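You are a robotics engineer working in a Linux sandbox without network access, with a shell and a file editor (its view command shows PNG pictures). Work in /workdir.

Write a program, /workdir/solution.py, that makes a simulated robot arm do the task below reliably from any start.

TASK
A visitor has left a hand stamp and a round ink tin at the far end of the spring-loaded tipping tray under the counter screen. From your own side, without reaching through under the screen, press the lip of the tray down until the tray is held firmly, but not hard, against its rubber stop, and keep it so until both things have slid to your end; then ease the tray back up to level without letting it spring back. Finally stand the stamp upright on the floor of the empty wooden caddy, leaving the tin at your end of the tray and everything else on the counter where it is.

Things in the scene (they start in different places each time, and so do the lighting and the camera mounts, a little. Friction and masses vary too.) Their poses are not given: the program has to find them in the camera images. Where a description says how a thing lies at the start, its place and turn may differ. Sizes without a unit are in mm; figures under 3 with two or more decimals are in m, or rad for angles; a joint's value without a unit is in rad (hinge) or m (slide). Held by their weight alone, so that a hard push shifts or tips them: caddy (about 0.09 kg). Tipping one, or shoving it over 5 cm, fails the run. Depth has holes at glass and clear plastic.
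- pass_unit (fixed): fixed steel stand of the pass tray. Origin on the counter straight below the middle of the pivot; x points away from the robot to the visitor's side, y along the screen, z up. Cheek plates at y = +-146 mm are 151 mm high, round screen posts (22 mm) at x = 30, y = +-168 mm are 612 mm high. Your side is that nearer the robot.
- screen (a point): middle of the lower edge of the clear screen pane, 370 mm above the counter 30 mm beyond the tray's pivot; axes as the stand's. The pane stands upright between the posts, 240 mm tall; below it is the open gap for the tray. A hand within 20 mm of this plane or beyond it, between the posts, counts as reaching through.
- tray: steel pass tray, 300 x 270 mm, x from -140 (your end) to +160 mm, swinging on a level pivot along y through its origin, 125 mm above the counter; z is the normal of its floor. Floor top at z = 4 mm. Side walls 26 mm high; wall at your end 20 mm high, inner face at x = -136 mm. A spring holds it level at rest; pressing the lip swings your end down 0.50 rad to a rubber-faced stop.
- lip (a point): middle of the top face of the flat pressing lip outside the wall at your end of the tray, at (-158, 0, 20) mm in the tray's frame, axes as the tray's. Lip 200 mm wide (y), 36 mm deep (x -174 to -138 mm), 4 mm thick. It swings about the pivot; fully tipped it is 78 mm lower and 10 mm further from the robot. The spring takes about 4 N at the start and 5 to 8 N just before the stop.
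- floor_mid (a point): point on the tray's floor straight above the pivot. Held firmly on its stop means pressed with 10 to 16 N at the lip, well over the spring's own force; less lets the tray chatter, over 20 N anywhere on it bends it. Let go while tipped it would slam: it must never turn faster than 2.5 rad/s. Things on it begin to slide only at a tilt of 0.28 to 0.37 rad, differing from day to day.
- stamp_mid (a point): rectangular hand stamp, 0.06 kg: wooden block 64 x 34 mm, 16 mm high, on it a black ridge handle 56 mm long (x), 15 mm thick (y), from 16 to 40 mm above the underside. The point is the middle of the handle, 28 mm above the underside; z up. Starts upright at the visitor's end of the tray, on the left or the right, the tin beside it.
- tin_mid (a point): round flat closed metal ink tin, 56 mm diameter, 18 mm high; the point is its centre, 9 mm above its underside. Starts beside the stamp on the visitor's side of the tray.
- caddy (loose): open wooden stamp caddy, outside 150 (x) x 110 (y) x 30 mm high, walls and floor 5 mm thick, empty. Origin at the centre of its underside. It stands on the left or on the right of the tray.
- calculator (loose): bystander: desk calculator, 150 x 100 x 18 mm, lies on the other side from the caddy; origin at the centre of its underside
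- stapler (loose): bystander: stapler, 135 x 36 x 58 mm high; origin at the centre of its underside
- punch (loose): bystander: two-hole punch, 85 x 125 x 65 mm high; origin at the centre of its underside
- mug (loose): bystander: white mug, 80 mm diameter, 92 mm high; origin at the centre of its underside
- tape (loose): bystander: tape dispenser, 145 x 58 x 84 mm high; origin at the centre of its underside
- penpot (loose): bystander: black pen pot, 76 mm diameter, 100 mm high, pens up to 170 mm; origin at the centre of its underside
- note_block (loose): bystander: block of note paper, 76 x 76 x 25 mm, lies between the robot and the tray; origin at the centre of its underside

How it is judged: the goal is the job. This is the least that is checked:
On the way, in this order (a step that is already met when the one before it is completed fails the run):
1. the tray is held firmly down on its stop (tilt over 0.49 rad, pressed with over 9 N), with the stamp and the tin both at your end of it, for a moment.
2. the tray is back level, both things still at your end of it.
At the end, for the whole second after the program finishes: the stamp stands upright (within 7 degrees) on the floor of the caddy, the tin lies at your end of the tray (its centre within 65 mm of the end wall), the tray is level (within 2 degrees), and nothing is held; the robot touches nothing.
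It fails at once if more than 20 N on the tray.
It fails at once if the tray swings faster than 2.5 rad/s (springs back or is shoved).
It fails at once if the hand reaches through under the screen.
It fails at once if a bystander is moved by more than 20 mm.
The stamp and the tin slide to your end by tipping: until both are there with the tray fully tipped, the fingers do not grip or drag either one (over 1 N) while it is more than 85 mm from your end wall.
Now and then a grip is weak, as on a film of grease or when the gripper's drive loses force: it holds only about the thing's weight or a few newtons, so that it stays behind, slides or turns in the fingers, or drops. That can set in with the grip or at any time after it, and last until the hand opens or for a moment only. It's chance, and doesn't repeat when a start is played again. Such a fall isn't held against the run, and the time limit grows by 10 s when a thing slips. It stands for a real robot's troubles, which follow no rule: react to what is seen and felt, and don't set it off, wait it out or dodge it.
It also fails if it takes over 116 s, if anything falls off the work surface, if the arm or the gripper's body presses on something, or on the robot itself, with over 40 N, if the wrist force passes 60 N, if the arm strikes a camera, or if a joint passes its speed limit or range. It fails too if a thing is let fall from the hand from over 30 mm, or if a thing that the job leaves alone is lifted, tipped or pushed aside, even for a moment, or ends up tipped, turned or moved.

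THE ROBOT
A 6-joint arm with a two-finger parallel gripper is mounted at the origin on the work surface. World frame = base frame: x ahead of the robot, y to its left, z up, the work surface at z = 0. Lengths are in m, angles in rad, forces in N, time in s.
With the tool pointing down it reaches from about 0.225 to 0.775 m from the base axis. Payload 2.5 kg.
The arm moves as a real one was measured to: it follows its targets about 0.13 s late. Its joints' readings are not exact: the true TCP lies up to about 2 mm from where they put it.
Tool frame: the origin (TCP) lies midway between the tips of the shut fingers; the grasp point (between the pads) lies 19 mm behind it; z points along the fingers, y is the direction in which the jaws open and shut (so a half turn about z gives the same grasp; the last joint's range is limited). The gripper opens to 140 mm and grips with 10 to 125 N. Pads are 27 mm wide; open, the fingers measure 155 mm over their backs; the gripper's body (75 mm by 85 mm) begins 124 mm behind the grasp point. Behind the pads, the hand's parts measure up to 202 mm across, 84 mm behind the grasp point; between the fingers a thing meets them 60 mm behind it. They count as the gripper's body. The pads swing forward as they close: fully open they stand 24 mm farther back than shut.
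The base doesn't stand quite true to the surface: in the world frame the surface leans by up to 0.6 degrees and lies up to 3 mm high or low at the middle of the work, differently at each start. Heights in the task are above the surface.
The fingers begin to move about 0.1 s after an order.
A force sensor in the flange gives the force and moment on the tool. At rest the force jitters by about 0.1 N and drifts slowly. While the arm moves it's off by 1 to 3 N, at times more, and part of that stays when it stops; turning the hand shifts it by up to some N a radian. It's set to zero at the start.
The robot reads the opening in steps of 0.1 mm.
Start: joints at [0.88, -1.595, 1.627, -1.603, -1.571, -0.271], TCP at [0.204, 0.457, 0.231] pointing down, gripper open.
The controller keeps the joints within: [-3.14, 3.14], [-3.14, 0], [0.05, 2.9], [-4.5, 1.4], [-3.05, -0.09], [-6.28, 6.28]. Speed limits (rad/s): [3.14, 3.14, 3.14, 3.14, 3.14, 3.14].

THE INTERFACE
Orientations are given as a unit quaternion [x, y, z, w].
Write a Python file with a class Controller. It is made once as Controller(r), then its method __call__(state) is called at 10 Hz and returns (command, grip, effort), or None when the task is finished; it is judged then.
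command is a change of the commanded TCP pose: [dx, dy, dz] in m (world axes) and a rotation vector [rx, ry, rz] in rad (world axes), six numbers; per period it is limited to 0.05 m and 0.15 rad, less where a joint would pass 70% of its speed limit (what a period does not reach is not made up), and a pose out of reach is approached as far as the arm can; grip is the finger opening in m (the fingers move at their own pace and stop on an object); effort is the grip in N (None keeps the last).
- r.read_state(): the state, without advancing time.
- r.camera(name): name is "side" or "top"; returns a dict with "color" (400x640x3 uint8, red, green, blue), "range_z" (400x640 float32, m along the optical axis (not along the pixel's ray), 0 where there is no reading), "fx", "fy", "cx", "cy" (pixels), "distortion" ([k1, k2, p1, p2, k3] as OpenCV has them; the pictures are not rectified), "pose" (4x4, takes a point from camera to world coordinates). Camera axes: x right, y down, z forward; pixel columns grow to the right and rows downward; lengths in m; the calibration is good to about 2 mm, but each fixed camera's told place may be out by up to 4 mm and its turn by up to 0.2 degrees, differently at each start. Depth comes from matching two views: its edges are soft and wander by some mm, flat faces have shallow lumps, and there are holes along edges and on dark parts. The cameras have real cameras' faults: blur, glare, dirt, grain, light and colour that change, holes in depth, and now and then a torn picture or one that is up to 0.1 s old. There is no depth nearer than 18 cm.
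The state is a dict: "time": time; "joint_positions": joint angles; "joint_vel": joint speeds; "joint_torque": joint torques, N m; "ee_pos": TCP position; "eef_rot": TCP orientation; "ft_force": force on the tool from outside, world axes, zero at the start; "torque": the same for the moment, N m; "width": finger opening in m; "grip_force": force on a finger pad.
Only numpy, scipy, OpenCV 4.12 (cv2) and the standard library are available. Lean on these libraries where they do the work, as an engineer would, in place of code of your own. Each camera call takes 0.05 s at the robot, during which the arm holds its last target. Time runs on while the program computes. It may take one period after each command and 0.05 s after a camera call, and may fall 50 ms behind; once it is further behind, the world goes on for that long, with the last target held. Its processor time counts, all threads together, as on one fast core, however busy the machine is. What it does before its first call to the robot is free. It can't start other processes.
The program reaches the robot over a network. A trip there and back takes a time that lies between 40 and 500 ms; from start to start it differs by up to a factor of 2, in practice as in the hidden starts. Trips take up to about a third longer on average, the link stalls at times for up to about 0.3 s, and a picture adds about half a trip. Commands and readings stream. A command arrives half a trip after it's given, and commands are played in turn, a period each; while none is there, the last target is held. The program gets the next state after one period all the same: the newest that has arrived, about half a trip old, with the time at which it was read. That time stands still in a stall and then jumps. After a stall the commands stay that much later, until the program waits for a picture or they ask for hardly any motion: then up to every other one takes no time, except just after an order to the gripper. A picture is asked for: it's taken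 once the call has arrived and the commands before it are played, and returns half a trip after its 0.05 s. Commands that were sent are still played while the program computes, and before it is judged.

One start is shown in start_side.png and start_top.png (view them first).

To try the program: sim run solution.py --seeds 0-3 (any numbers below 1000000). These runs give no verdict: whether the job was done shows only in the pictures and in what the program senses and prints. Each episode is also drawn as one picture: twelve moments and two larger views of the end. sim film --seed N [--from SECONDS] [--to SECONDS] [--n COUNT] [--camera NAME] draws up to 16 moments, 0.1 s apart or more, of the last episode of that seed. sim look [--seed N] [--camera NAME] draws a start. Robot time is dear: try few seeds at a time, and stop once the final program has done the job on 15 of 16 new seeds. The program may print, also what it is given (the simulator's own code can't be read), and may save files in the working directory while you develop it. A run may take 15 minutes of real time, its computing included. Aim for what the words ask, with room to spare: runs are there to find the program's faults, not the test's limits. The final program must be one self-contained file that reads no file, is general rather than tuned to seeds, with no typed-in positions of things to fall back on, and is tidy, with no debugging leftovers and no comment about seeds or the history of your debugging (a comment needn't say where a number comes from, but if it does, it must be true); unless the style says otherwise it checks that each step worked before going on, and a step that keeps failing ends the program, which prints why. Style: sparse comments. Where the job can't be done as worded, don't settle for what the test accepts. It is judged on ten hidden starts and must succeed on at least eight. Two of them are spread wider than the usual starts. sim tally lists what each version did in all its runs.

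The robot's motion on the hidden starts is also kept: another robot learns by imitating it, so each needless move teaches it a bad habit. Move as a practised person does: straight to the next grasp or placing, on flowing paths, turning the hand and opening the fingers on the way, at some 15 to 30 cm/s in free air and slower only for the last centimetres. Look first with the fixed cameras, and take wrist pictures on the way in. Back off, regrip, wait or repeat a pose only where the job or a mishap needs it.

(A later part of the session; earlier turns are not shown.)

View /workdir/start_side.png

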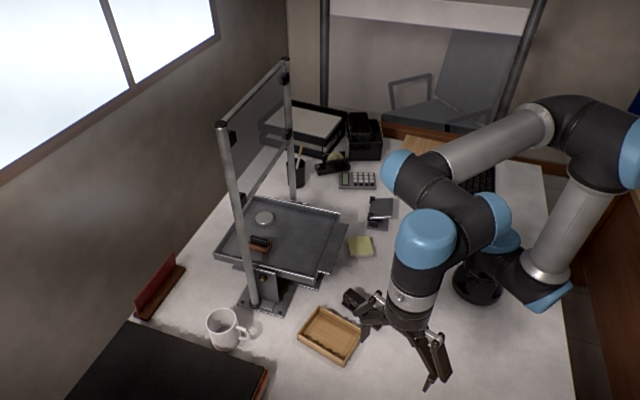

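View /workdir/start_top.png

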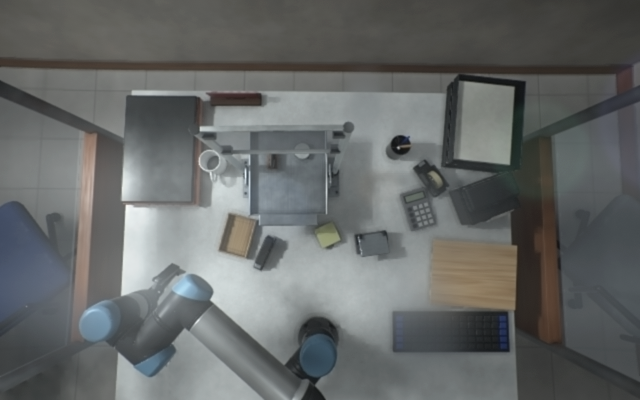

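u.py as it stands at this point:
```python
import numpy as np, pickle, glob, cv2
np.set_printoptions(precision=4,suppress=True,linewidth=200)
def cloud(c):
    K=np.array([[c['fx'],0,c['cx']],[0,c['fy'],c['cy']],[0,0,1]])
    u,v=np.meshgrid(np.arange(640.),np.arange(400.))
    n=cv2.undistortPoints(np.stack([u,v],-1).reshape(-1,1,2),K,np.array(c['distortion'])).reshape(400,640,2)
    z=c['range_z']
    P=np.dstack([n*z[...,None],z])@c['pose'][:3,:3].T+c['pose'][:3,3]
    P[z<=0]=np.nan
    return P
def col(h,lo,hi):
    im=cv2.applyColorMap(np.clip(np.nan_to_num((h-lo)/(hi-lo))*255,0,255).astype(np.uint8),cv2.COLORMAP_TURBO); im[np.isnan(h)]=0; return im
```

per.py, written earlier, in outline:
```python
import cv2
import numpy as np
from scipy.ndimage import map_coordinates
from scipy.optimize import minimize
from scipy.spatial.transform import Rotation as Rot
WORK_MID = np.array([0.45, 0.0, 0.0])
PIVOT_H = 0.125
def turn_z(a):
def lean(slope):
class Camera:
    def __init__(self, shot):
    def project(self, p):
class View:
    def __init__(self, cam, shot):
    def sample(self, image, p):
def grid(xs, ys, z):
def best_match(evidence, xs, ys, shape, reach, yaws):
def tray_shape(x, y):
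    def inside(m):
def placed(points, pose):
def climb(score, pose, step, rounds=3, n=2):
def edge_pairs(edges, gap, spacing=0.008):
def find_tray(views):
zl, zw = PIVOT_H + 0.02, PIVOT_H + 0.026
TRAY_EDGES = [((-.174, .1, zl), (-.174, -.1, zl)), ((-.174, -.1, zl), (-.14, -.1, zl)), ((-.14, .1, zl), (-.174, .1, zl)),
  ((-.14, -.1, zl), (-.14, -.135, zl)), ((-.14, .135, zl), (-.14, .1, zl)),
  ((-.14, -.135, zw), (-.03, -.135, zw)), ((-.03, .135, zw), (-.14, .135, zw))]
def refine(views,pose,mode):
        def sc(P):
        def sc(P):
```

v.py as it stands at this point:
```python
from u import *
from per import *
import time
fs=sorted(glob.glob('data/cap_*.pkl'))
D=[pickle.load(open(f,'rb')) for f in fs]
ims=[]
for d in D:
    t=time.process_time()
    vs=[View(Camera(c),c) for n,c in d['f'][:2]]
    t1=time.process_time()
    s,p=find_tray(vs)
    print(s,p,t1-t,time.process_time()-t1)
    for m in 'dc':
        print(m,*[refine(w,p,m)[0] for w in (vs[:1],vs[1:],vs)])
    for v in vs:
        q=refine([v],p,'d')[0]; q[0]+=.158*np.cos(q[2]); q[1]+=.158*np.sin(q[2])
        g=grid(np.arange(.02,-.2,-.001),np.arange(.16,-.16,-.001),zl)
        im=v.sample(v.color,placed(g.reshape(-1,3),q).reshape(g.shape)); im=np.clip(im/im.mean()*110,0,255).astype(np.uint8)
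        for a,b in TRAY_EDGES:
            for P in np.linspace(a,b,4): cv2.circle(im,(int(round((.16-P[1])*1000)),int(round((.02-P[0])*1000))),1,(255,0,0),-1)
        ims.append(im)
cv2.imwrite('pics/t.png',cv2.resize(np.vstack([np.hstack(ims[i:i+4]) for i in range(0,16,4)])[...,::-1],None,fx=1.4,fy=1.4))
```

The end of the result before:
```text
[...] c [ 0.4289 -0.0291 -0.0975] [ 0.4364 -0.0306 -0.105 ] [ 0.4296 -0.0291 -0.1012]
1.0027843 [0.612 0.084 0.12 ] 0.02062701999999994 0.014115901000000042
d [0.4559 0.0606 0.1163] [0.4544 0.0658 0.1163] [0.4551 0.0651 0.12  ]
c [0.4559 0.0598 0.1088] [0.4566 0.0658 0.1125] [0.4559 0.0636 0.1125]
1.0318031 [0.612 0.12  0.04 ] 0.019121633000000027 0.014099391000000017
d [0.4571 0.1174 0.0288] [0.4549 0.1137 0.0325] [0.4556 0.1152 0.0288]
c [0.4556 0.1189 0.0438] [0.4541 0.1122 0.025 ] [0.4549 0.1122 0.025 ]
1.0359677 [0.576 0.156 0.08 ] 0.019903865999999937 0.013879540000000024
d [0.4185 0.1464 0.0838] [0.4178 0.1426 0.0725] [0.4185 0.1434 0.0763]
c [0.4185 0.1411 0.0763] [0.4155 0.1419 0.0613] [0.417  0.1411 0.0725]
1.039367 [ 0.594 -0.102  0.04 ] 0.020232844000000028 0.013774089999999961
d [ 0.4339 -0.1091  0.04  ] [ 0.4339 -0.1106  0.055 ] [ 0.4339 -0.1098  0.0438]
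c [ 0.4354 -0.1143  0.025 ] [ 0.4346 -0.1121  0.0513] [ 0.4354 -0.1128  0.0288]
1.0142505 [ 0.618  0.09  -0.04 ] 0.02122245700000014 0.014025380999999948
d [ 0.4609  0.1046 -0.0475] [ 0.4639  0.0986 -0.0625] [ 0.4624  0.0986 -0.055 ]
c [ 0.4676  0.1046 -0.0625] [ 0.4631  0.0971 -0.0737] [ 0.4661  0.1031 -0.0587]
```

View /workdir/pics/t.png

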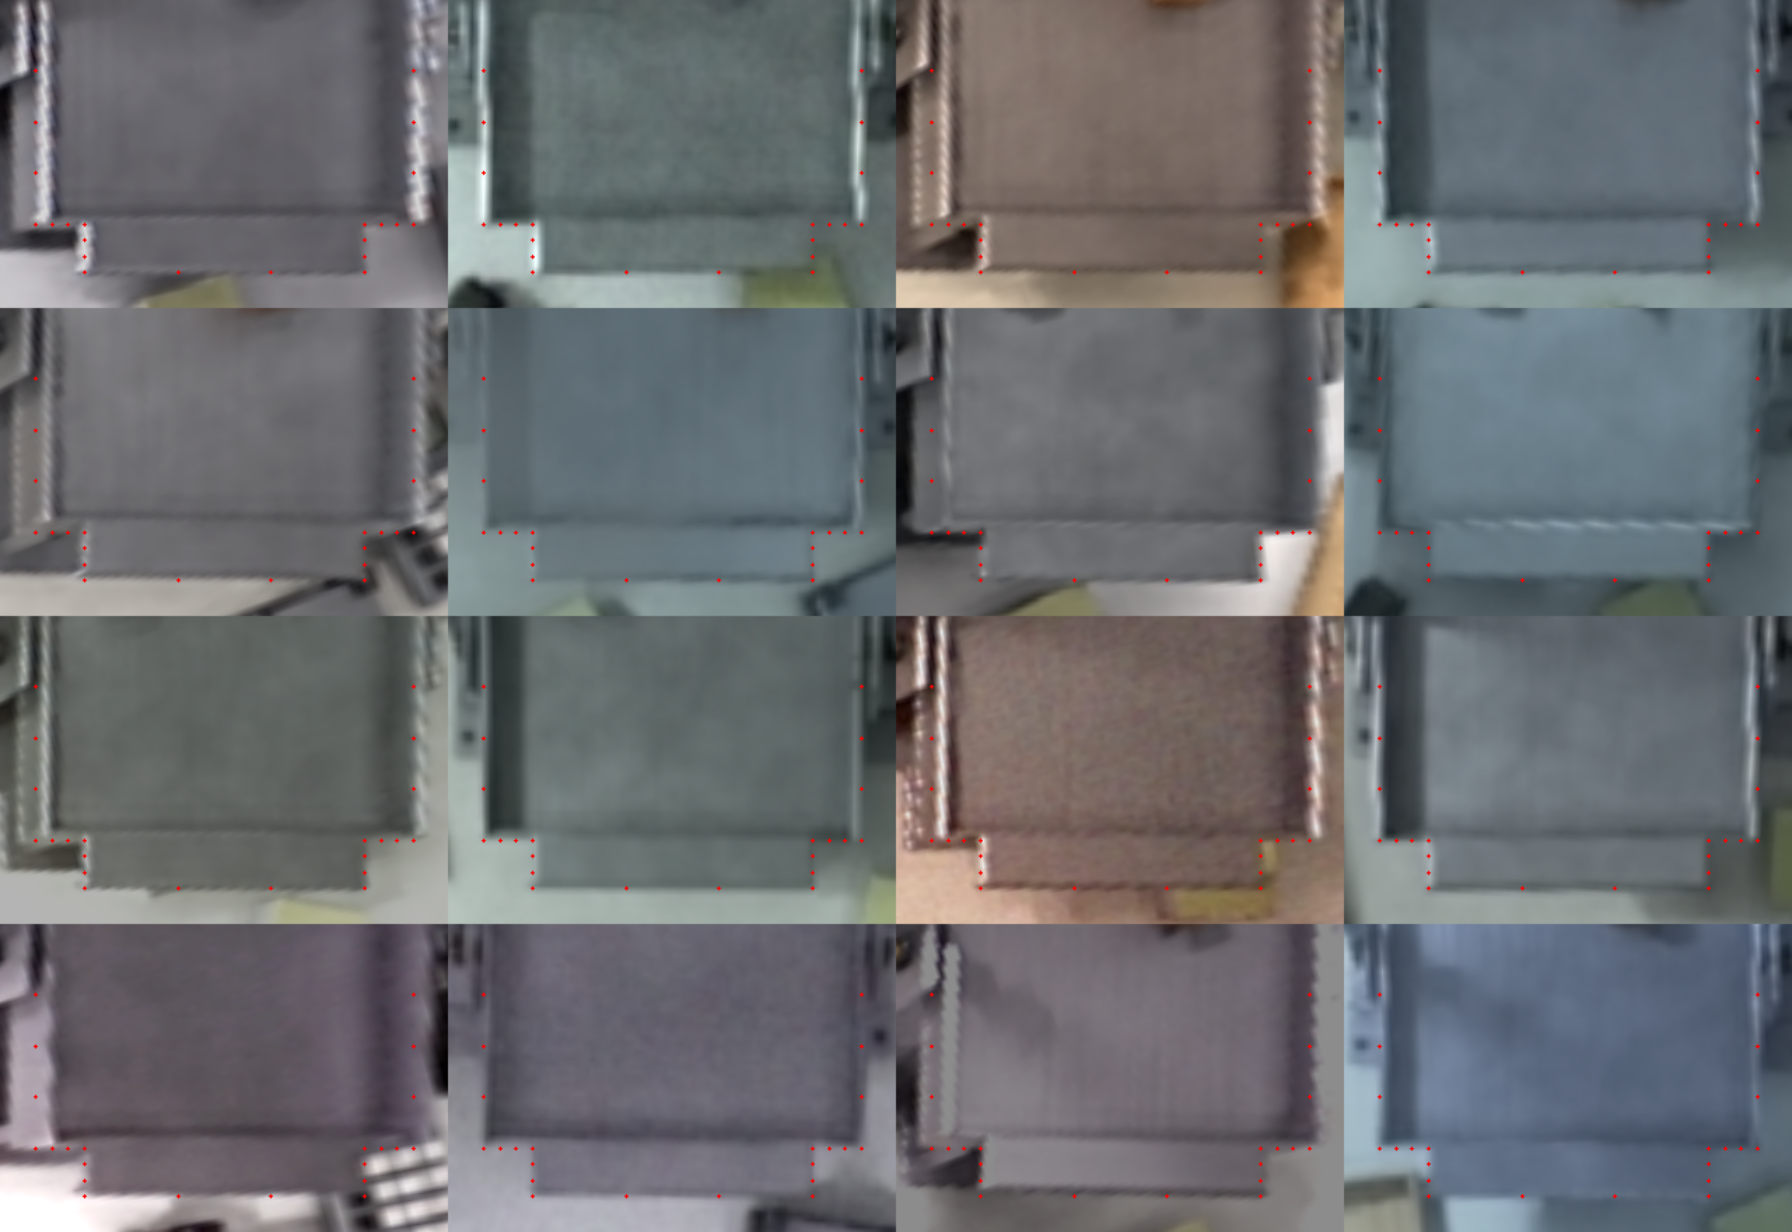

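```bash
cd /workdir; cat > v.py <<'E'
from u import *
from per import *
fs=sorted(glob.glob('data/cap_*.pkl'))
D=[pickle.load(open(f,'rb')) for f in fs]
ims=[]
for d in D:
    vs=[View(Camera(c),c) for n,c in d['f'][:2]]
    for v in vs:
        P=v.points; m=(abs(P-WORK_MID)<[.3,.45,.008]).all(2)
        w=np.median(v.color[m],0); 
        c=np.log((cv2.GaussianBlur(v.color,(0,0),.7)+5)/(w+5))
        rg=c[...,0]-c[...,1]; gb=c[...,1]-c[...,2]
        g=grid(np.arange(.8,.2,-.0025),np.arange(.6,-.6,-.0025),.02)
        e=np.minimum(rg*2.5,(rg+gb))
        ims.append(col(v.sample(e.astype(np.float32),g),0,1))
        print(w)
cv2.imwrite('pics/t.png',np.vstack([np.hstack(ims[i:i+4]) for i in range(0,16,4)]))
E
OMP_NUM_THREADS=1 python3 v.py
```

View /workdir/pics/t.png

```text
[234. 231. 235.]
[154. 169. 165.]
[224. 205. 178.]
[157. 177. 179.]
[231. 225. 216.]
[145. 162. 161.]
[194. 190. 190.]
[151. 173. 183.]
[255. 255. 255.]
[157. 168. 161.]
[201. 170. 151.]
[143. 151. 149.]
[142. 131. 130.]
[191. 190. 199.]
[255. 255. 255.]
[167. 192. 211.]
```

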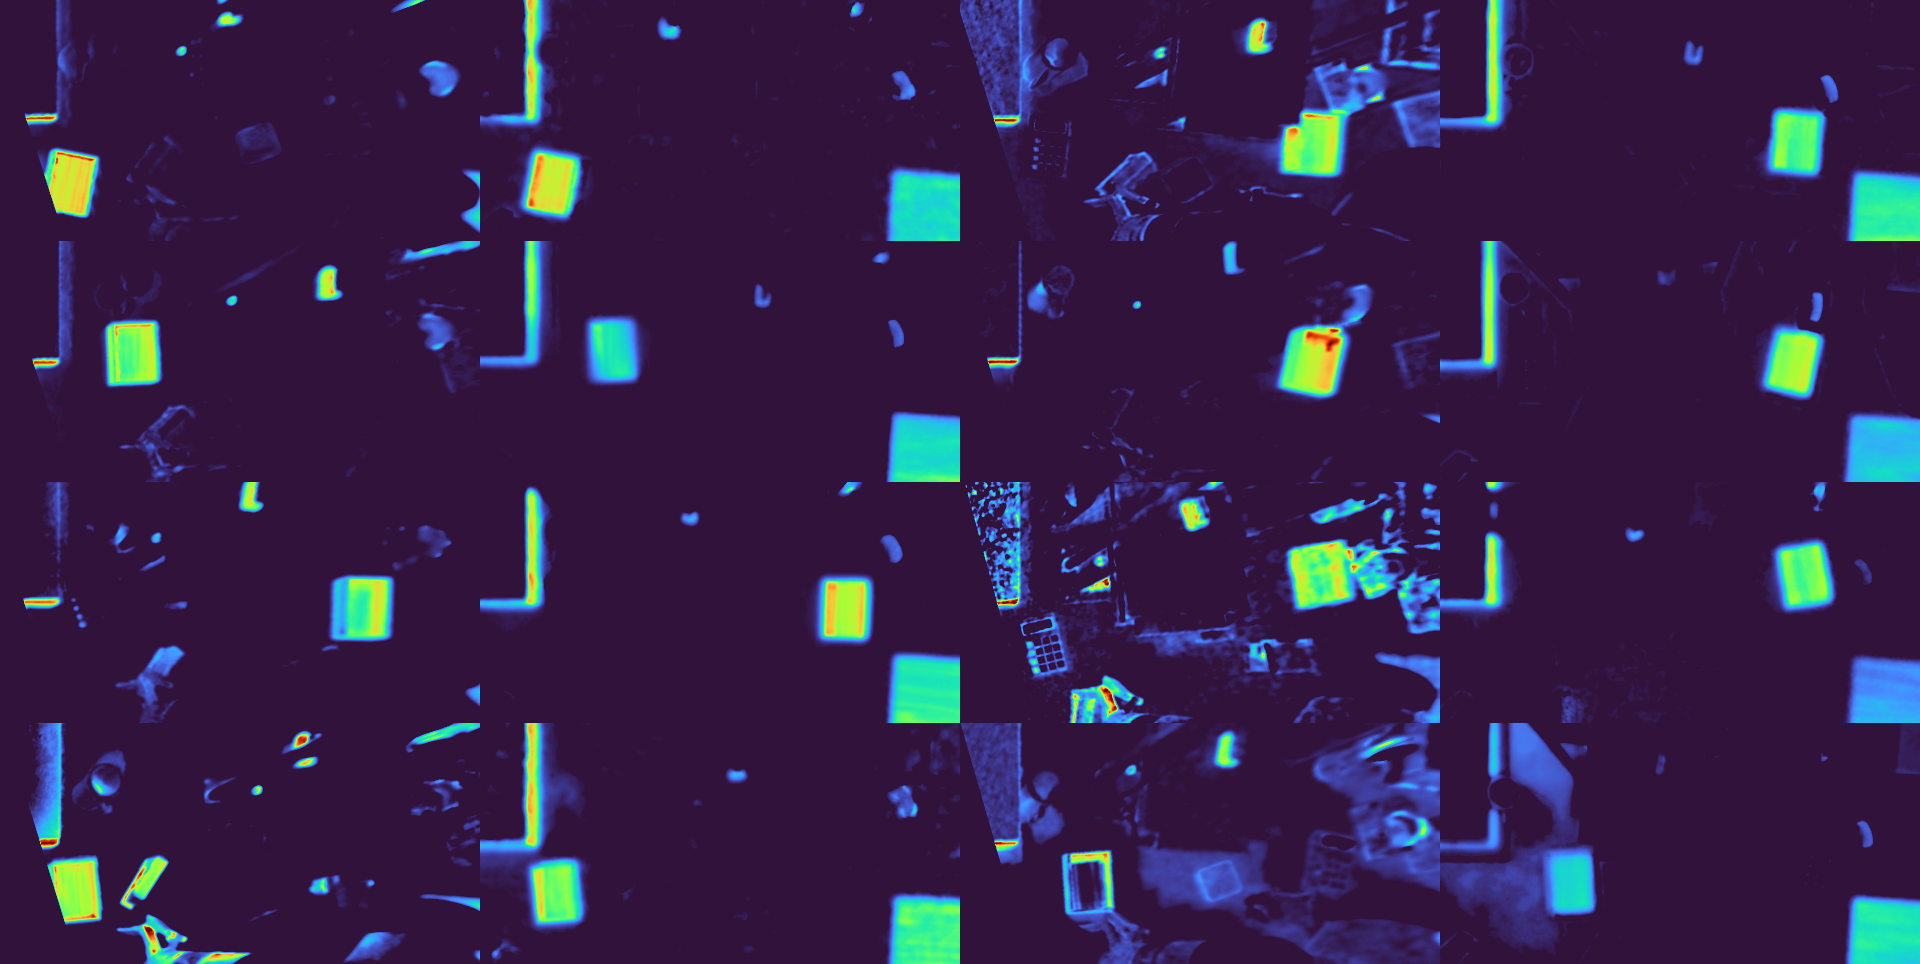

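```bash
cd /workdir; cat per.py > exp.py; cat >> exp.py <<'E'

import pickle,time
DOWN=np.diag([1.,-1,-1])
class Controller:
    def __init__(s,r):
        s.r=r; s.g=None; s.log=[]; s.shots=[]
    def __call__(s,st):
        s.st=st
        if s.g is None:
            s.pos=np.array(st['ee_pos']); s.rot=Rot.from_quat(st['eef_rot']); s.grip=.14; s.g=s.run()
        c=next(s.g,None)
        s.log.append((st,s.pos.copy(),s.tag))
        if c is None: pickle.dump((s.log,s.shots,s.tray),open('data/exp_%d.pkl'%time.time_ns(),'wb'))
        return c
    def go(s,p,rot=None):
        rot=s.rot if rot is None else rot
        c=np.r_[p-s.pos,(rot*s.rot.inv()).as_rotvec()]; s.pos=np.array(p); s.rot=rot
        return c,s.grip,40
    def line(s,p,rot,n):
        p0,r0=s.pos,s.rot; rv=(rot*r0.inv()).as_rotvec()
        for k in range(1,n+1):
            u=k/n; u=u*u*(3-2*u); yield s.go(p0+(p-p0)*u,Rot.from_rotvec(rv*u)*r0)
    def look(s):
        sh=[s.r.camera(n) for n in('side','top')]; s.shots.append((s.tag,sh)); return sh
    def run(s):
        s.tag='start'
        vs=[View(Camera(c),c) for c in s.look()]
        sc,p=find_tray(vs)
        q=np.mean([refine([v],p,'d')[0] for v in vs],0); q[0]+=.158*np.cos(q[2]); q[1]+=.158*np.sin(q[2]); s.tray=q
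        L=lean(np.mean([v.cam.slope for v in vs],0))
        def tcp(t,up=0):
            c=Rot.from_rotvec([0,-t,0]).apply([-.157,0,.02])+[-.0135,0,PIVOT_H+up]
            return L@(turn_z(q[2])@c+[q[0],q[1],0]-WORK_MID)+WORK_MID
        s.grip=0
        rot=Rot.from_matrix(L@turn_z(q[2])@DOWN)
        yield from s.line(tcp(0,.04),rot,22)
        yield from s.line(tcp(0,.008),rot,5)
        s.tag='touch'
        for k in np.linspace(.008,0,5)[1:]: yield s.go(tcp(0,k))
        for t in np.r_[np.arange(.0125,.06,.0125),np.arange(.07,.45,.025)]: yield s.go(tcp(t))
        s.tag='creep'
        while s.st['ft_force'][2]<12 and t<.56:
            t+=.0015; yield s.go(tcp(t))
        s.tag='hold'
        for k in range(15): yield s.go(s.pos)
        s.look()
        s.tag='up'
        for t in np.arange(t,0,-.025): yield s.go(tcp(t))
        yield from s.line(tcp(0,.05),rot,8)
        s.tag='above'
        for k in range(5): yield s.go(s.pos)
        s.look()
E
sim run exp.py --seeds 0-3
cat > v.py <<'E'
from u import *
for f in sorted(glob.glob('data/exp_*.pkl'))[:2]:
    log,shots,tray=pickle.load(open(f,'rb'))
    print(tray)
    for st,p,tag in log[15:]: print(tag,'%.2f'%st['time'],p*1000,st['ee_pos']*1000,st['ft_force'].round(1),st['width'])
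E
python3 v.py | sed 's/\(\.[0-9][0-9]\)[0-9]*/\1/g; s/  */ /g'
```

```text
seed 0: ran (17.77 s)
  peaks (forces smoothed over 0.04 s; joint_speed as a share of its limit): {'wrist_N': 20.67, 'joint_speed': 0.31}
seed 1: ran (20.34 s)
  peaks (forces smoothed over 0.04 s; joint_speed as a share of its limit): {'wrist_N': 26.43, 'joint_speed': 0.25}
seed 2: ran (18.11 s)
  peaks (forces smoothed over 0.04 s; joint_speed as a share of its limit): {'wrist_N': 27.05, 'joint_speed': 0.26}
seed 3: ran (21.47 s)
  peaks (forces smoothed over 0.04 s; joint_speed as a share of its limit): {'wrist_N': 30.82, 'joint_speed': 0.26}
seed 0 drawn, picture: /workdir/pics/film_12_0.png
seed 1 drawn, picture: /workdir/pics/film_12_1.png
seed 2 drawn, picture: /workdir/pics/film_12_2.png
seed 3 drawn, picture: /workdir/pics/film_12_3.png
4 run
[ 0.58 -0.04 -0.09]
start 2.07 [380.64 59.46 193.30] [324.19 188.95 205.73] [ 3.1 -2.4 -0.9] 0.0
start 2.16 [391.69 34.64 190.93] [337.39 159.29 202.86] [ 2.1 -1.6 -0.9] 0.0
start 2.23 [401.29 13.11 188.87] [347.99 135.50 200.59] [ 3. -1.4 0.3] 0.0
start 2.34 [409.17 -4.59 187.18] [362.56 102.46 197.43] [ 4.3 -1.6 -0.4] 0.0
start 2.47 [415.10 -17.91 185.91] [378.10 67.14 194.06] [ 3.9 -2.6 -0. ] 0.0
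start 2.56 [418.84 -26.30 185.11] [388.37 43.71 191.82] [ 3.9 -3.6 0.6] 0.0
start 2.67 [420.14 -29.22 184.83 ] [398.99 19.41 189.50] [ 4. -3.7 -0.5] 0.0
start 2.76 [420.14 -29.21 181.51] [406.49 2.19 187.83] [ 5.4 -2.9 -1.4] 0.0
start 2.86 [420.14 -29.16 173.57] [412.88 -12.54 186.40] [ 4.1 -5. 0.1] 0.0
start 2.94 [420.15 -29.11 164.10] [416.64 -21.21 185.54] [ 5.5 -4.2 -0.2] 0.0
start 3.07 [420.15 -29.07 156.16] [419.49 -27.68 184.54] [ 4.8 -4.3 0.1] 0.0
start 3.17 [420.15 -29.05 152.83] [420.09 -28.94 181.51] [ 3.9 -4.4 -0.2] 0.0
touch 3.26 [420.15 -29.04 150.83] [420.25 -29.17 175.62] [ 4.6 -4. 0.7] 0.0
touch 3.37 [420.15 -29.03 148.83] [420.21 -29.14 166.41] [ 3.7 -5.5 -0. ] 0.0
touch 3.45 [420.15 -29.02 146.83] [420.12 -29.06 159.77] [ 3.6 -4.3 0.1] 0.0
touch 3.57 [420.15 -29.01 144.83] [420.08 -29.00 154.13] [ 3.9 -4.8 -0.2] 0.0
touch 3.67 [419.92 -28.98 142.87] [420.13 -29.03 151.48] [ 4. -4.5 -0.5] 0.0
touch 3.77 [419.70 -28.95 140.90] [420.14 -29.02 149.35] [ 4.1 -4.5 -0.1] 0.0
touch 3.86 [419.52 -28.92 138.93] [420.15 -29.02 147.49] [ 3.2 -4.4 4. ] 0.0
touch 3.97 [419.35 -28.89 136.96] [420.01 -29.01 145.43] [ 0.6 -3.7 3.9] 0.0
touch 4.05 [419.15 -28.85 133.81 ] [419.84 -29.01 143.78] [ 0.8 -3.6 4.1] 0.0
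touch 4.14 [418.97 -28.82 129.85] [419.67 -28.99 142.00] [ 0.8 -4.5 4. ] 0.0
touch 4.27 [418.90 -28.79 125.90] [419.47 -28.97 139.54] [ 1.7 -4.3 4.3] 0.0
touch 4.37 [418.92 -28.77 121.94 ] [419.32 -28.94 137.44] [ 0.7 -3.9 3.7] 0.0
touch 4.47 [419.04 -28.76 117.99] [419.12 -28.90 134.51] [ 1.3 -3.6 3.9] 0.0
touch 4.57 [419.27 -28.76 114.03] [418.98 -28.85 130.89] [ 1.7 -3.8 4.3] 0.0
touch 4.67 [419.58 -28.77 110.09] [418.92 -28.83 127.02] [ 1.3 -4.5 3.9] 0.0
touch 4.76 [420.00 -28.79 106.16] [418.95 -28.80 123.42] [ 1.7 -4.3 4.3] 0.0
touch 4.87 [420.52 -28.82 102.23] [419.08 -28.76 119.15] [ 1.9 -4.1 4.8] -0.0
touch 4.94 [421.13 -28.86 98.32] [419.24 -28.77 116.19] [ 2.4 -3.3 5. ] -0.0
touch 5.06 [421.84 -28.91 94.43] [419.59 -28.76 111.61 ] [ 2.3 -4. 4.5] -0.0
touch 5.17 [422.64 -28.96 90.56] [420.02 -28.79 107.33 ] [ 1.4 -4.9 4.8] -0.0
touch 5.27 [423.54 -29.03 86.71] [420.55 -28.83 103.45] [ 2.8 -4.4 5.4] -0.0
touch 5.37 [424.54 -29.11 82.88] [421.16 -28.88 99.54] [ 2.6 -3.4 5.7] -0.0
touch 5.46 [425.63 -29.19 79.08] [421.81 -28.94 95.99] [ 2.1 -4.1 5.7] -0.0
touch 5.57 [426.82 -29.29 75.30] [422.67 -28.99 91.80] [ 2.1 -4.1 5.9] -0.0
creep 5.67 [426.89 -29.30 75.08] [423.55 -29.04 87.95] [ 3.1 -3.6 6.4] -0.0
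creep 5.76 [426.97 -29.30 74.85] [424.45 -29.13 84.45 ] [ 2.7 -3.8 6. ] -0.0
creep 5.87 [427.04 -29.31 74.63] [425.59 -29.21 80.31] [ 2.7 -3.8 6.4] -0.0
creep 5.96 [427.12 -29.32 74.40] [426.53 -29.29 77.17 ] [ 3.3 -3.7 5.6] -0.0
creep 6.03 [427.19 -29.32 74.18] [426.93 -29.32 76.01 ] [ 3.1 -3.4 6.1] -0.0
creep 6.16 [427.27 -29.33 73.95] [427.17 -29.34 75.33 ] [ 2.7 -3.2 6.1] -0.0
creep 6.26 [427.35 -29.33 73.73] [427.26 -29.36 75.06] [ 2.6 -3.4 6. ] -0.0
creep 6.37 [427.42 -29.34 73.50] [427.35 -29.37 74.80] [ 2.6 -3.4 6.1] -0.0
creep 6.47 [427.50 -29.35 73.28] [427.41 -29.36 74.57] [ 2.5 -3.3 6.4] -0.0
creep 6.57 [427.58 -29.35 73.05] [427.49 -29.37 74.35] [ 2.5 -3.7 5.9] -0.0
creep 6.67 [427.65 -29.36 72.83] [427.57 -29.39 74.12 ] [ 2.7 -3.5 6.1] -0.0
creep 6.75 [427.73 -29.37 72.61] [427.63 -29.38 73.94 ] [ 2.9 -3. 6.6] -0.0
creep 6.86 [427.81 -29.37 72.38] [427.72 -29.40 73.70] [ 2.2 -3.2 6.2] -0.0
creep 6.97 [427.89 -29.38 72.16] [427.81 -29.40 73.46] [ 2.1 -3.3 6.2] -0.0
creep 7.04 [427.97 -29.39 71.93] [427.86 -29.39 73.27] [ 2.4 -3.1 6.4] -0.0
creep 7.16 [428.05 -29.39 71.71] [427.95 -29.41 73.03] [ 2.4 -2.9 6.6] -0.0
creep 7.27 [428.13 -29.40 71.49] [428.03 -29.42 72.78 ] [ 2. -3. 6.1] -0.0
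creep 7.37 [428.21 -29.40 71.26] [428.11 -29.42 72.56] [ 2.4 -3. 6.1] -0.0
creep 7.47 [428.29 -29.41 71.04] [428.20 -29.43 72.34] [ 2.6 -3.6 6.2] -0.0
creep 7.54 [428.37 -29.42 70.82] [428.26 -29.44 72.17] [ 2.9 -2.7 6.4] -0.0
creep 7.67 [428.45 -29.42 70.59] [428.36 -29.45 71.89] [ 2.8 -3.1 5.8] -0.0
creep 7.76 [428.53 -29.43 70.37] [428.42 -29.45 71.68] [ 2.9 -2.9 6.1] -0.0
creep 7.86 [428.61 -29.44 70.15] [428.50 -29.46 71.45] [ 2.9 -3.3 6.3] -0.0
creep 7.97 [428.69 -29.45 69.93] [428.59 -29.47 71.22] [ 2.8 -3.3 6.2] -0.0
creep 8.04 [428.77 -29.45 69.70] [428.65 -29.47 71.05] [ 2.7 -3. 6.3] -0.0
creep 8.17 [428.86 -29.46 69.48] [428.76 -29.47 70.77] [ 2.7 -3.2 6.4] -0.0
creep 8.27 [428.94 -29.47 69.26] [428.83 -29.49 70.55] [ 2.7 -3. 6.5] -0.0
creep 8.35 [429.02 -29.47 69.04] [428.90 -29.49 70.35] [ 2.5 -3.6 7.1] -0.0
creep 8.46 [429.11 -29.48 68.81] [428.99 -29.50 70.12] [ 2.7 -3.2 6.7] -0.0
creep 8.57 [429.19 -29.49 68.59] [429.08 -29.51 69.88] [ 2.8 -3.2 6.6] -0.0
creep 8.67 [429.27 -29.49 68.37] [429.16 -29.52 69.65] [ 2.5 -3.7 6.5] -0.0
creep 8.75 [429.36 -29.50 68.15] [429.23 -29.51 69.47] [ 2.6 -3.4 6.4] -0.0
creep 8.87 [429.44 -29.51 67.93] [429.33 -29.53 69.22] [ 2.5 -3.3 6.4] -0.0
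creep 8.95 [429.53 -29.52 67.71 ] [429.40 -29.53 69.03] [ 2.1 -3.4 6.7] -0.0
creep 9.06 [429.61 -29.52 67.48] [429.49 -29.54 68.79] [ 2.2 -3.5 6.6] -0.0
creep 9.17 [429.70 -29.53 67.26] [429.59 -29.56 68.55 ] [ 2.4 -3.6 6.6] -0.0
creep 9.24 [429.79 -29.54 67.04] [429.65 -29.56 68.38] [ 2.2 -3.6 6.6] -0.0
creep 9.36 [429.87 -29.54 66.82] [429.74 -29.56 68.12 ] [ 2.4 -3.3 6.6] -0.0
creep 9.45 [429.96 -29.55 66.60] [429.82 -29.56 67.92] [ 2.4 -3.6 6.5] -0.0
creep 9.57 [430.05 -29.56 66.38] [429.93 -29.58 67.66] [ 2.6 -3.7 6.7] -0.0
creep 9.67 [430.13 -29.57 66.16] [430.01 -29.57 67.43] [ 2.1 -4.1 6.5] -0.0
creep 9.77 [430.22 -29.57 65.94] [430.10 -29.60 67.22] [ 2.1 -3.8 6.5] -0.0
creep 9.87 [430.31 -29.58 65.72] [430.18 -29.60 66.99] [ 2.5 -4. 6.2] -0.0
creep 9.95 [430.40 -29.59 65.50] [430.21 -29.62 66.82 ] [ 1.4 -3.8 8.6] -0.0
creep 10.07 [430.49 -29.60 65.28] [430.27 -29.64 66.60] [-0.2 -3.9 10.7] -0.0
hold 10.16 [430.49 -29.60 65.28] [430.34 -29.65 66.46] [-1. -3.1 12.6] -0.0
hold 10.24 [430.49 -29.60 65.28] [430.41 -29.67 66.33] [-2. -3.2 14.5] -0.0
hold 10.37 [430.49 -29.60 65.28] [430.48 -29.70 66.13] [-4.1 -3.3 16.6] -0.0
hold 10.47 [430.49 -29.60 65.28] [430.53 -29.72 65.99] [-4.4 -2.5 18.6] -0.0
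hold 10.57 [430.49 -29.60 65.28] [430.55 -29.73 65.96] [-5.2 -2.9 18.7] -0.0
hold 10.67 [430.49 -29.60 65.28] [430.56 -29.72 65.95] [-4.9 -2.5 18.8] -0.0
hold 10.76 [430.49 -29.60 65.28] [430.55 -29.73 65.95] [-5.1 -2.9 18.8] -0.0
hold 10.85 [430.49 -29.60 65.28] [430.56 -29.73 65.95] [-5.1 -2.5 18.7] -0.0
hold 10.94 [430.49 -29.60 65.28] [430.56 -29.72 65.95] [-4.9 -2.7 18.9] -0.0
hold 11.07 [430.49 -29.60 65.28] [430.56 -29.73 65.95] [-5. -2.4 18.8] -0.0
hold 11.15 [430.49 -29.60 65.28] [430.57 -29.73 65.95] [-5. -2.6 18.5] -0.0
hold 11.27 [430.49 -29.60 65.28] [430.55 -29.73 65.94] [-5. -2.5 18.8] -0.0
hold 11.36 [430.49 -29.60 65.28] [430.56 -29.72 65.95] [-5.2 -2.5 18.8] -0.0
hold 11.46 [430.49 -29.60 65.28] [430.56 -29.73 65.95] [-4.7 -2.7 19. ] -0.0
hold 11.55 [430.49 -29.60 65.28] [430.56 -29.73 65.95] [-4.7 -2.3 19. ] -0.0
up 11.67 [430.49 -29.60 65.28] [430.55 -29.73 65.94] [-5.3 -2.9 18.9] -0.0
up 12.44 [429.05 -29.48 68.96] [430.56 -29.73 65.94] [-5.2 -2.2 18.8] -0.0
up 12.54 [427.71 -29.36 72.68] [430.56 -29.72 65.95] [-5. -2.8 18.7] -0.0
up 12.63 [426.45 -29.26 76.43 ] [430.55 -29.72 65.94] [-5.1 -2.5 19.2] -0.0
up 12.74 [425.30 -29.17 80.22] [430.08 -29.68 66.89] [ 2.2 -4.4 5. ] -0.0
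up 12.84 [424.23 -29.08 84.03] [428.97 -29.57 69.71] [ 2.2 -4.4 4.9] -0.0
up 12.94 [423.26 -29.01 87.86] [427.82 -29.47 72.91] [ 2.4 -4.8 4.4] -0.0
up 13.04 [422.39 -28.95 91.72] [426.69 -29.38 76.26] [ 2.8 -4.6 4.6] -0.0
up 13.11 [421.61 -28.89 95.60] [425.95 -29.32 78.64] [ 2.6 -3.8 4. ] -0.0
up 13.22 [420.93 -28.84 99.50] [424.67 -29.21 83.00 ] [ 2.1 -4.9 4. ] -0.0
up 13.33 [420.35 -28.81 103.41] [423.60 -29.13 87.14] [ 1.8 -4.4 3.7] -0.0
up 13.43 [419.87 -28.78 107.34] [422.76 -29.07 90.65 ] [ 2.1 -3.6 4.1] -0.0
up 13.53 [419.48 -28.77 111.27] [421.87 -29.00 94.84] [ 2.1 -3.3 3.1] -0.0
up 13.62 [419.19 -28.76 115.22] [421.21 -28.96 98.39] [ 2. -4.8 2.8] -0.0
up 13.72 [419.00 -28.76 119.17] [420.59 -28.92 102.30] [ 1.7 -4.4 3. ] -0.0
up 13.84 [418.90 -28.77 123.13] [419.97 -28.88 106.86] [ 1.7 -4.7 3.3] -0.0
up 13.94 [418.91 -28.79 127.08] [419.54 -28.85 110.77 ] [ 0.9 -4.4 2.9] -0.0
up 14.03 [419.01 -28.83 131.04] [419.26 -28.85 114.05] [ 1.4 -4.5 2.8] -0.0
up 14.12 [419.22 -28.87 134.99] [419.02 -28.84 117.99 ] [ 1.6 -4.1 2.8] -0.0
up 14.24 [419.52 -28.92 138.93] [418.84 -28.85 122.58 ] [ 1.3 -4.5 2.7] -0.0
up 14.34 [419.92 -28.98 142.87] [418.80 -28.86 126.51] [ 1.2 -4.6 2.5] -0.0
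up 14.42 [419.93 -28.99 145.10] [418.84 -28.87 129.47] [ 1.6 -4.4 2.7] -0.0
up 14.54 [419.95 -29.02 150.99] [419.06 -28.89 134.41 ] [ 1.2 -4.6 2.3] -0.0
up 14.62 [419.99 -29.07 159.31] [419.30 -28.92 137.69] [ 1.5 -4.7 1.9] -0.0
up 14.73 [420.03 -29.13 168.85] [419.68 -28.98 141.76] [ 1.6 -4.2 2.6] -0.0
up 14.83 [420.07 -29.18 178.39] [419.89 -29.02 144.98] [ 3.5 -4.6 1. ] -0.0
up 14.94 [420.10 -29.23 186.71] [419.92 -29.02 150.67] [ 3.6 -4.8 -0.9] -0.0
up 15.04 [420.13 -29.26 192.60] [419.97 -29.07 158.35] [ 3.2 -4.6 -0.6] -0.0
up 15.14 [420.14 -29.28 194.83] [420.06 -29.15 167.42] [ 2.8 -3.9 -0.6] -0.0
above 15.24 [420.14 -29.28 194.83] [420.14 -29.20 176.68] [ 4.8 -3.7 -0.7] -0.0
above 15.32 [420.14 -29.28 194.83] [420.21 -29.26 183.07] [ 3.7 -4.6 -0.4] -0.0
above 15.43 [420.14 -29.28 194.83] [420.25 -29.30 190.17 ] [ 4.8 -4.3 0.4] -0.0
above 15.54 [420.14 -29.28 194.83] [420.24 -29.31 193.89] [ 3.8 -4.7 -0.1] -0.0
above 15.63 [420.14 -29.28 194.83] [420.19 -29.30 194.64] [ 4.6 -4.5 -0.6] -0.0
above 15.72 [420.14 -29.28 194.83] [420.18 -29.29 194.80] [ 4.5 -4.5 -0.4] -0.0
[0.63 0.06 0.05]
start 2.12 [416.14 124.53 193.85] [341.88 242.18 207.10] [-0.6 0.2 -1. ] 0.0
start 2.23 [429.41 103.78 191.52] [360.82 212.65 203.83] [-0.9 0.5 -0.9] 0.0
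start 2.34 [440.93 85.77 189.50] [380.49 181.71 200.27] [-0.6 -0.7 -0.1] 0.0
start 2.42 [450.39 70.97 187.83] [393.95 160.55 197.91] [-1.6 0.7 0.6] 0.0
start 2.53 [457.52 59.83 186.58] [410.32 134.74 195.01] [-0.9 -0.9 0.4] 0.0
start 2.63 [462.01 52.81 185.79] [424.05 113.08 192.58] [-0.7 -2.2 0.2] 0.0
start 2.73 [463.57 50.37 185.52] [436.12 93.94 190.41] [ 0.5 -0.2 -2. ] 0.0
start 2.84 [463.59 50.39 182.19 ] [447.04 76.64 188.47] [-0.9 -1.3 -1.5] 0.0
start 2.91 [463.65 50.46 174.25] [452.48 67.99 187.47] [-1.7 -0.7 -1.1] 0.0
start 3.03 [463.71 50.54 164.78 ] [459.68 56.50 186.15] [-0.5 -1.9 0.3] 0.0
start 3.12 [463.77 50.60 156.85] [462.37 52.27 185.62] [-0.9 -1.3 0.2] 0.0
start 3.24 [463.80 50.63 153.52] [463.47 50.65 182.57] [-0.9 -1.6 0.6] 0.0
touch 3.33 [463.81 50.64 151.52] [463.74 50.46 176.95] [-0.5 -1.4 0.9] 0.0
touch 3.42 [463.82 50.66 149.52] [463.77 50.51 169.25] [-1.2 -1.4 0.3] 0.0
touch 3.53 [463.84 50.68 147.52 ] [463.71 50.61 160.45] [ 0. -0.9 -0.2] 0.0
touch 3.64 [463.85 50.69 145.52] [463.71 50.64 155.08] [-1.1 -1.3 0.6] 0.0
touch 3.74 [463.63 50.70 143.55] [463.79 50.64 152.37] [-1.1 -1.3 0.1] 0.0
touch 3.83 [463.43 50.70 141.59] [463.82 50.66 150.39 ] [-1.6 -0.6 0.8] 0.0
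touch 3.93 [463.26 50.71 139.61] [463.83 50.67 148.35] [-0.9 -0.7 0.6] 0.0
touch 4.01 [463.11 50.72 137.64] [463.85 50.68 146.85 ] [-0.2 -0.7 0.2] 0.0
touch 4.11 [462.92 50.73 134.48] [463.76 50.68 144.87] [-0.8 -0.9 0.6] 0.0
touch 4.23 [462.77 50.75 130.53] [463.53 50.65 142.58] [-3.8 -0.9 5.1] 0.0
touch 4.34 [462.72 50.78 126.57] [463.33 50.65 140.47] [-2.6 -1.1 4.8] 0.0
touch 4.43 [462.78 50.82 122.62] [463.17 50.66 138.71] [-3.2 -1. 5.2] 0.0
touch 4.53 [462.93 50.86 118.66] [463.02 50.65 136.53] [-4.3 -0.8 5.6] 0.0
touch 4.63 [463.17 50.90 114.71] [462.78 50.68 132.83] [-4.6 -1.2 5.5] 0.0
touch 4.74 [463.52 50.95 110.77] [462.63 50.72 128.66] [-4.4 -1.4 5.1] 0.0
touch 4.83 [463.97 51.00 106.84] [462.60 50.76 125.03 ] [-4.4 -0.8 5.2] 0.0
touch 4.90 [464.51 51.06 102.92] [462.63 50.81 122.38] [-5.4 -1.3 4.9] 0.0
touch 5.03 [465.15 51.13 99.02] [462.80 50.84 117.43] [-5.5 -1.1 4.6] 0.0
touch 5.13 [465.89 51.20 95.13] [463.08 50.91 113.14] [-6.2 -1.6 4.9] 0.0
touch 5.23 [466.72 51.27 91.27] [463.48 50.94 109.22] [-6. -1. 5.1] 0.0
touch 5.34 [467.65 51.35 87.42] [463.98 51.00 104.94] [-6.5 -1.2 5.3] 0.0
touch 5.44 [468.68 51.44 83.60] [464.53 51.06 101.00] [-6.9 -0.6 5.6] 0.0
touch 5.54 [469.80 51.53 79.81 ] [465.20 51.13 97.09] [-7.6 -1.1 5.5] 0.0
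touch 5.64 [471.02 51.62 76.04] [465.96 51.20 93.20] [-6.8 -0.6 5.5] 0.0
creep 5.71 [471.10 51.63 75.82] [466.51 51.25 90.62] [-6.2 -1.6 5.7] 0.0
creep 5.82 [471.17 51.63 75.59] [467.50 51.35 86.39 ] [-7.1 -1.2 5.1] 0.0
creep 5.93 [471.25 51.64 75.37] [468.69 51.45 81.95] [-8.1 -1.8 5. ] -0.0
creep 6.04 [471.33 51.64 75.15] [469.87 51.55 78.04] [-6.9 -0.5 4.9] -0.0
creep 6.12 [471.40 51.65 74.92 ] [470.34 51.60 76.54] [-7.1 -1. 5. ] -0.0
creep 6.23 [471.48 51.66 74.70] [470.60 51.61 75.76] [-7. -1.2 5.1] -0.0
creep 6.34 [471.56 51.66 74.47] [470.72 51.62 75.45] [-7. -1.3 5.1] -0.0
creep 6.40 [471.64 51.67 74.25] [470.76 51.62 75.30] [-7.4 -1.5 5. ] -0.0
creep 6.54 [471.72 51.67 74.02] [470.87 51.64 74.98 ] [-6.9 -1.4 4.9] -0.0
creep 6.61 [471.79 51.68 73.80] [470.93 51.64 74.84] [-7.1 -1.5 4.4] -0.0
creep 6.74 [471.87 51.68 73.58] [471.03 51.64 74.52] [-6.9 -1.2 4.6] -0.0
creep 6.84 [471.95 51.69 73.35] [471.11 51.65 74.29] [-6.7 -1.1 4.4] -0.0
creep 6.93 [472.03 51.70 73.13] [471.30 51.66 74.13] [-6.1 -1.2 5. ] -0.0
creep 6.99 [472.11 51.70 72.91] [471.45 51.65 74.06] [-4.9 -1.3 5.1] -0.0
creep 7.12 [472.19 51.71 72.68] [471.62 51.66 73.82] [-5. -1.1 4.9] -0.0
creep 7.23 [472.28 51.72 72.46] [471.71 51.65 73.57] [-5.4 -1.4 5.1] -0.0
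creep 7.33 [472.36 51.72 72.24] [471.77 51.67 73.37] [-5.5 -1. 5. ] -0.0
creep 7.44 [472.44 51.73 72.01] [471.86 51.68 73.09] [-5.5 -1. 5. ] -0.0
creep 7.53 [472.52 51.73 71.79] [471.93 51.67 72.91] [-5.2 -0.8 5.2] -0.0
creep 7.64 [472.60 51.74 71.57] [472.03 51.69 72.66] [-5.3 -0.9 4.8] -0.0
creep 7.70 [472.69 51.75 71.35] [472.07 51.69 72.52 ] [-5.4 -0.6 4.6] -0.0
creep 7.84 [472.77 51.75 71.12] [472.18 51.70 72.21] [-6.1 -1.2 4.4] -0.0
creep 7.91 [472.85 51.76 70.90] [472.23 51.71 72.05] [-5.6 -0.9 4.6] -0.0
creep 8.04 [472.94 51.76 70.68] [472.35 51.72 71.76] [-5.3 -0.8 4.9] -0.0
creep 8.12 [473.02 51.77 70.46] [472.41 51.71 71.57 ] [-5.2 -0.8 5.2] -0.0
creep 8.22 [473.10 51.78 70.24] [472.49 51.73 71.37 ] [-5.5 -1.1 4.9] -0.0
creep 8.34 [473.19 51.78 70.01] [472.58 51.74 71.08] [-5.7 -1. 4.8] -0.0
creep 8.44 [473.27 51.79 69.79] [472.67 51.74 70.86] [-5.1 -1.4 4.8] -0.0
creep 8.53 [473.36 51.80 69.57] [472.74 51.76 70.65] [-5.6 -0.8 5.1] -0.0
creep 8.63 [473.44 51.80 69.35] [472.82 51.76 70.43] [-5.5 -1.4 4.8] -0.0
creep 8.73 [473.53 51.81 69.13] [472.90 51.77 70.21] [-5.2 -1.3 4.3] -0.0
creep 8.84 [473.62 51.81 68.91] [472.99 51.76 69.96] [-5.3 -1.3 5.1] -0.0
creep 8.93 [473.70 51.82 68.69] [473.07 51.78 69.77] [-4.9 -1.1 4.7] -0.0
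creep 9.03 [473.79 51.83 68.47] [473.15 51.78 69.54] [-5.6 -1.1 4.4] -0.0
creep 9.13 [473.88 51.83 68.25] [473.24 51.79 69.32] [-5.3 -1.3 4.5] -0.0
creep 9.23 [473.97 51.84 68.03] [473.33 51.79 69.11] [-5.3 -1.3 4.8] -0.0
creep 9.33 [474.05 51.85 67.81 ] [473.40 51.80 68.87] [-5.5 -1.4 4.5] -0.0
creep 9.44 [474.14 51.85 67.58] [473.51 51.81 68.63 ] [-5.3 -1.4 4.9] -0.0
creep 9.52 [474.23 51.86 67.36] [473.57 51.81 68.48] [-5.7 -1.4 5.1] -0.0
creep 9.62 [474.32 51.87 67.14] [473.64 51.82 68.25] [-5.6 -1.3 4.8] -0.0
creep 9.73 [474.41 51.87 66.92] [473.76 51.83 68.00] [-5.8 -1.5 4.9] -0.0
creep 9.82 [474.50 51.88 66.70] [473.82 51.83 67.81] [-5.8 -1.1 4.5] -0.0
creep 9.93 [474.59 51.88 66.49] [473.88 51.83 67.66 ] [-6.6 -1.4 6.4] -0.0
creep 10.02 [474.68 51.89 66.27] [473.93 51.84 67.56] [-7.5 -1.3 7.8] -0.0
creep 10.09 [474.77 51.90 66.05] [473.99 51.83 67.45] [-8.2 -1.3 9.5] -0.0
creep 10.20 [474.86 51.90 65.83] [474.06 51.84 67.28] [-9.7 -1.2 11.8] -0.0
hold 10.34 [474.86 51.90 65.83] [474.17 51.84 67.07] [-11.5 -1.2 14.7] -0.0
hold 10.43 [474.86 51.90 65.83] [474.23 51.83 66.95] [-12.5 -1.1 16.2] -0.0
hold 10.54 [474.86 51.90 65.83] [474.31 51.84 66.78] [-14. -1.1 18.4] -0.0
hold 10.61 [474.86 51.90 65.83] [474.36 51.84 66.68] [-14.7 -1.2 19.9] -0.0
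hold 10.73 [474.86 51.90 65.83] [474.44 51.84 66.53] [-16. -0.7 22.1] -0.0
hold 10.82 [474.86 51.90 65.83] [474.44 51.85 66.50] [-15.9 -1.1 22.4] -0.0
hold 10.94 [474.86 51.90 65.83] [474.45 51.85 66.49] [-16.3 -0.9 22.5] -0.0
hold 11.02 [474.86 51.90 65.83] [474.45 51.84 66.48] [-16.4 -1. 22.5] -0.0
hold 11.13 [474.86 51.90 65.83] [474.45 51.84 66.49] [-16. -1.2 22.3] -0.0
hold 11.22 [474.86 51.90 65.83] [474.46 51.83 66.51] [-16.3 -0.6 22.4] -0.0
hold 11.33 [474.86 51.90 65.83] [474.45 51.84 66.49] [-16.2 -0.6 22.2] -0.0
hold 11.43 [474.86 51.90 65.83] [474.46 51.83 66.50] [-16.2 -0.5 22.5] -0.0
hold 11.53 [474.86 51.90 65.83] [474.45 51.84 66.49] [-16.2 -1. 22.3] -0.0
hold 11.64 [474.86 51.90 65.83] [474.45 51.84 66.49] [-16.2 -0.5 22.4] -0.0
hold 11.72 [474.86 51.90 65.83] [474.45 51.84 66.50] [-16.1 -1.2 22.7] -0.0
up 11.83 [474.86 51.90 65.83] [474.45 51.84 66.49] [-16.1 -1.1 22.6] -0.0
up 12.67 [473.39 51.80 69.50] [474.46 51.84 66.51] [-16.5 -1.2 22.2] -0.0
up 12.73 [472.01 51.69 73.20] [474.46 51.83 66.49] [-16.4 -1.1 22.2] -0.0
up 12.85 [470.72 51.60 76.94] [474.45 51.84 66.50] [-16.3 -1.1 22.6] -0.0
up 12.97 [469.53 51.50 80.72] [474.28 51.80 66.78] [-13.1 -1. 16.7] -0.0
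up 13.08 [468.43 51.42 84.52] [473.34 51.78 69.01] [-4.7 -1.5 3.3] -0.0
up 13.16 [467.42 51.33 88.34] [472.41 51.69 71.52] [-4.9 -1.5 3.9] -0.0
up 13.24 [466.51 51.25 92.19] [471.36 51.60 74.50] [-5.6 -1.3 3.8] -0.0
up 13.37 [465.70 51.18 96.06] [470.05 51.50 78.47] [-4.5 -1.4 3.4] -0.0
up 13.47 [464.99 51.11 99.95] [468.88 51.40 82.42] [-4.2 -1.4 3.4] -0.0
up 13.57 [464.37 51.05 103.86] [467.86 51.31 86.22] [-4.5 -1.5 3. ] -0.0
up 13.64 [463.85 50.99 107.78 ] [467.23 51.26 88.79] [-3.4 -1.3 3.6] -0.0
up 13.76 [463.43 50.94 111.72] [466.23 51.16 93.30] [-3.6 -1.8 2.8] -0.0
up 13.88 [463.10 50.89 115.66] [465.35 51.08 97.83] [-3.6 -1.3 2.9] -0.0
up 13.98 [462.88 50.85 119.61] [464.66 51.00 102.08] [-3.2 -1. 2.9] -0.0
up 14.06 [462.75 50.81 123.57] [464.25 50.96 105.01 ] [-3. -1.6 3.3] -0.0
up 14.15 [462.73 50.78 127.52] [463.82 50.91 108.63 ] [-2.1 -1.3 3.4] -0.0
up 14.27 [462.80 50.75 131.48] [463.39 50.84 113.23] [-2.8 -0.7 2.7] -0.0
up 14.37 [462.97 50.73 135.43] [463.13 50.81 117.18] [-1.7 -1.4 2.6] -0.0
up 14.47 [463.24 50.71 139.38] [462.98 50.76 121.16 ] [-2.1 -1.2 2.6] -0.0
up 14.57 [463.60 50.70 143.32] [462.93 50.73 125.12] [-1.7 -0.6 2.9] -0.0
up 14.68 [463.60 50.68 145.56] [462.98 50.70 129.42] [-0.8 -0.8 2.2] -0.0
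up 14.78 [463.59 50.63 151.47] [463.13 50.68 133.39] [-1.1 -0.6 2.5] -0.0
up 14.88 [463.57 50.57 159.83] [463.36 50.69 137.33] [-0.4 -1.1 1.9] -0.0
up 14.97 [463.55 50.49 169.42] [463.71 50.70 141.26] [-0.5 -1.1 2.2] -0.0
up 15.08 [463.53 50.41 179.00] [463.87 50.68 144.67] [-0.6 -0.4 1.1] -0.0
up 15.18 [463.51 50.35 187.36] [463.53 50.67 148.52] [-1.9 -0.3 -0.9] -0.0
up 15.28 [463.50 50.30 193.27] [463.54 50.59 155.38] [-1.8 -0.9 -0.8] -0.0
up 15.37 [463.50 50.28 195.52] [463.58 50.53 163.33 ] [-1.3 -0. 0.3] -0.0
above 15.45 [463.50 50.28 195.52] [463.60 50.47 171.12] [-1.2 -1.2 0.7] -0.0
above 15.56 [463.50 50.28 195.52] [463.63 50.38 180.96] [-1.9 -1. 0.1] -0.0
above 15.68 [463.50 50.28 195.52] [463.63 50.31 189.95] [-0.5 -0.7 0.7] -0.0
above 15.78 [463.50 50.28 195.52] [463.61 50.29 193.69] [-1. -0.6 0. ] -0.0
above 15.88 [463.50 50.28 195.52] [463.56 50.29 195.21] [-1. -0.3 -0.2] -0.0
above 15.96 [463.50 50.28 195.52] [463.52 50.28 195.44] [-1.1 -0.2 0.1] -0.0
```

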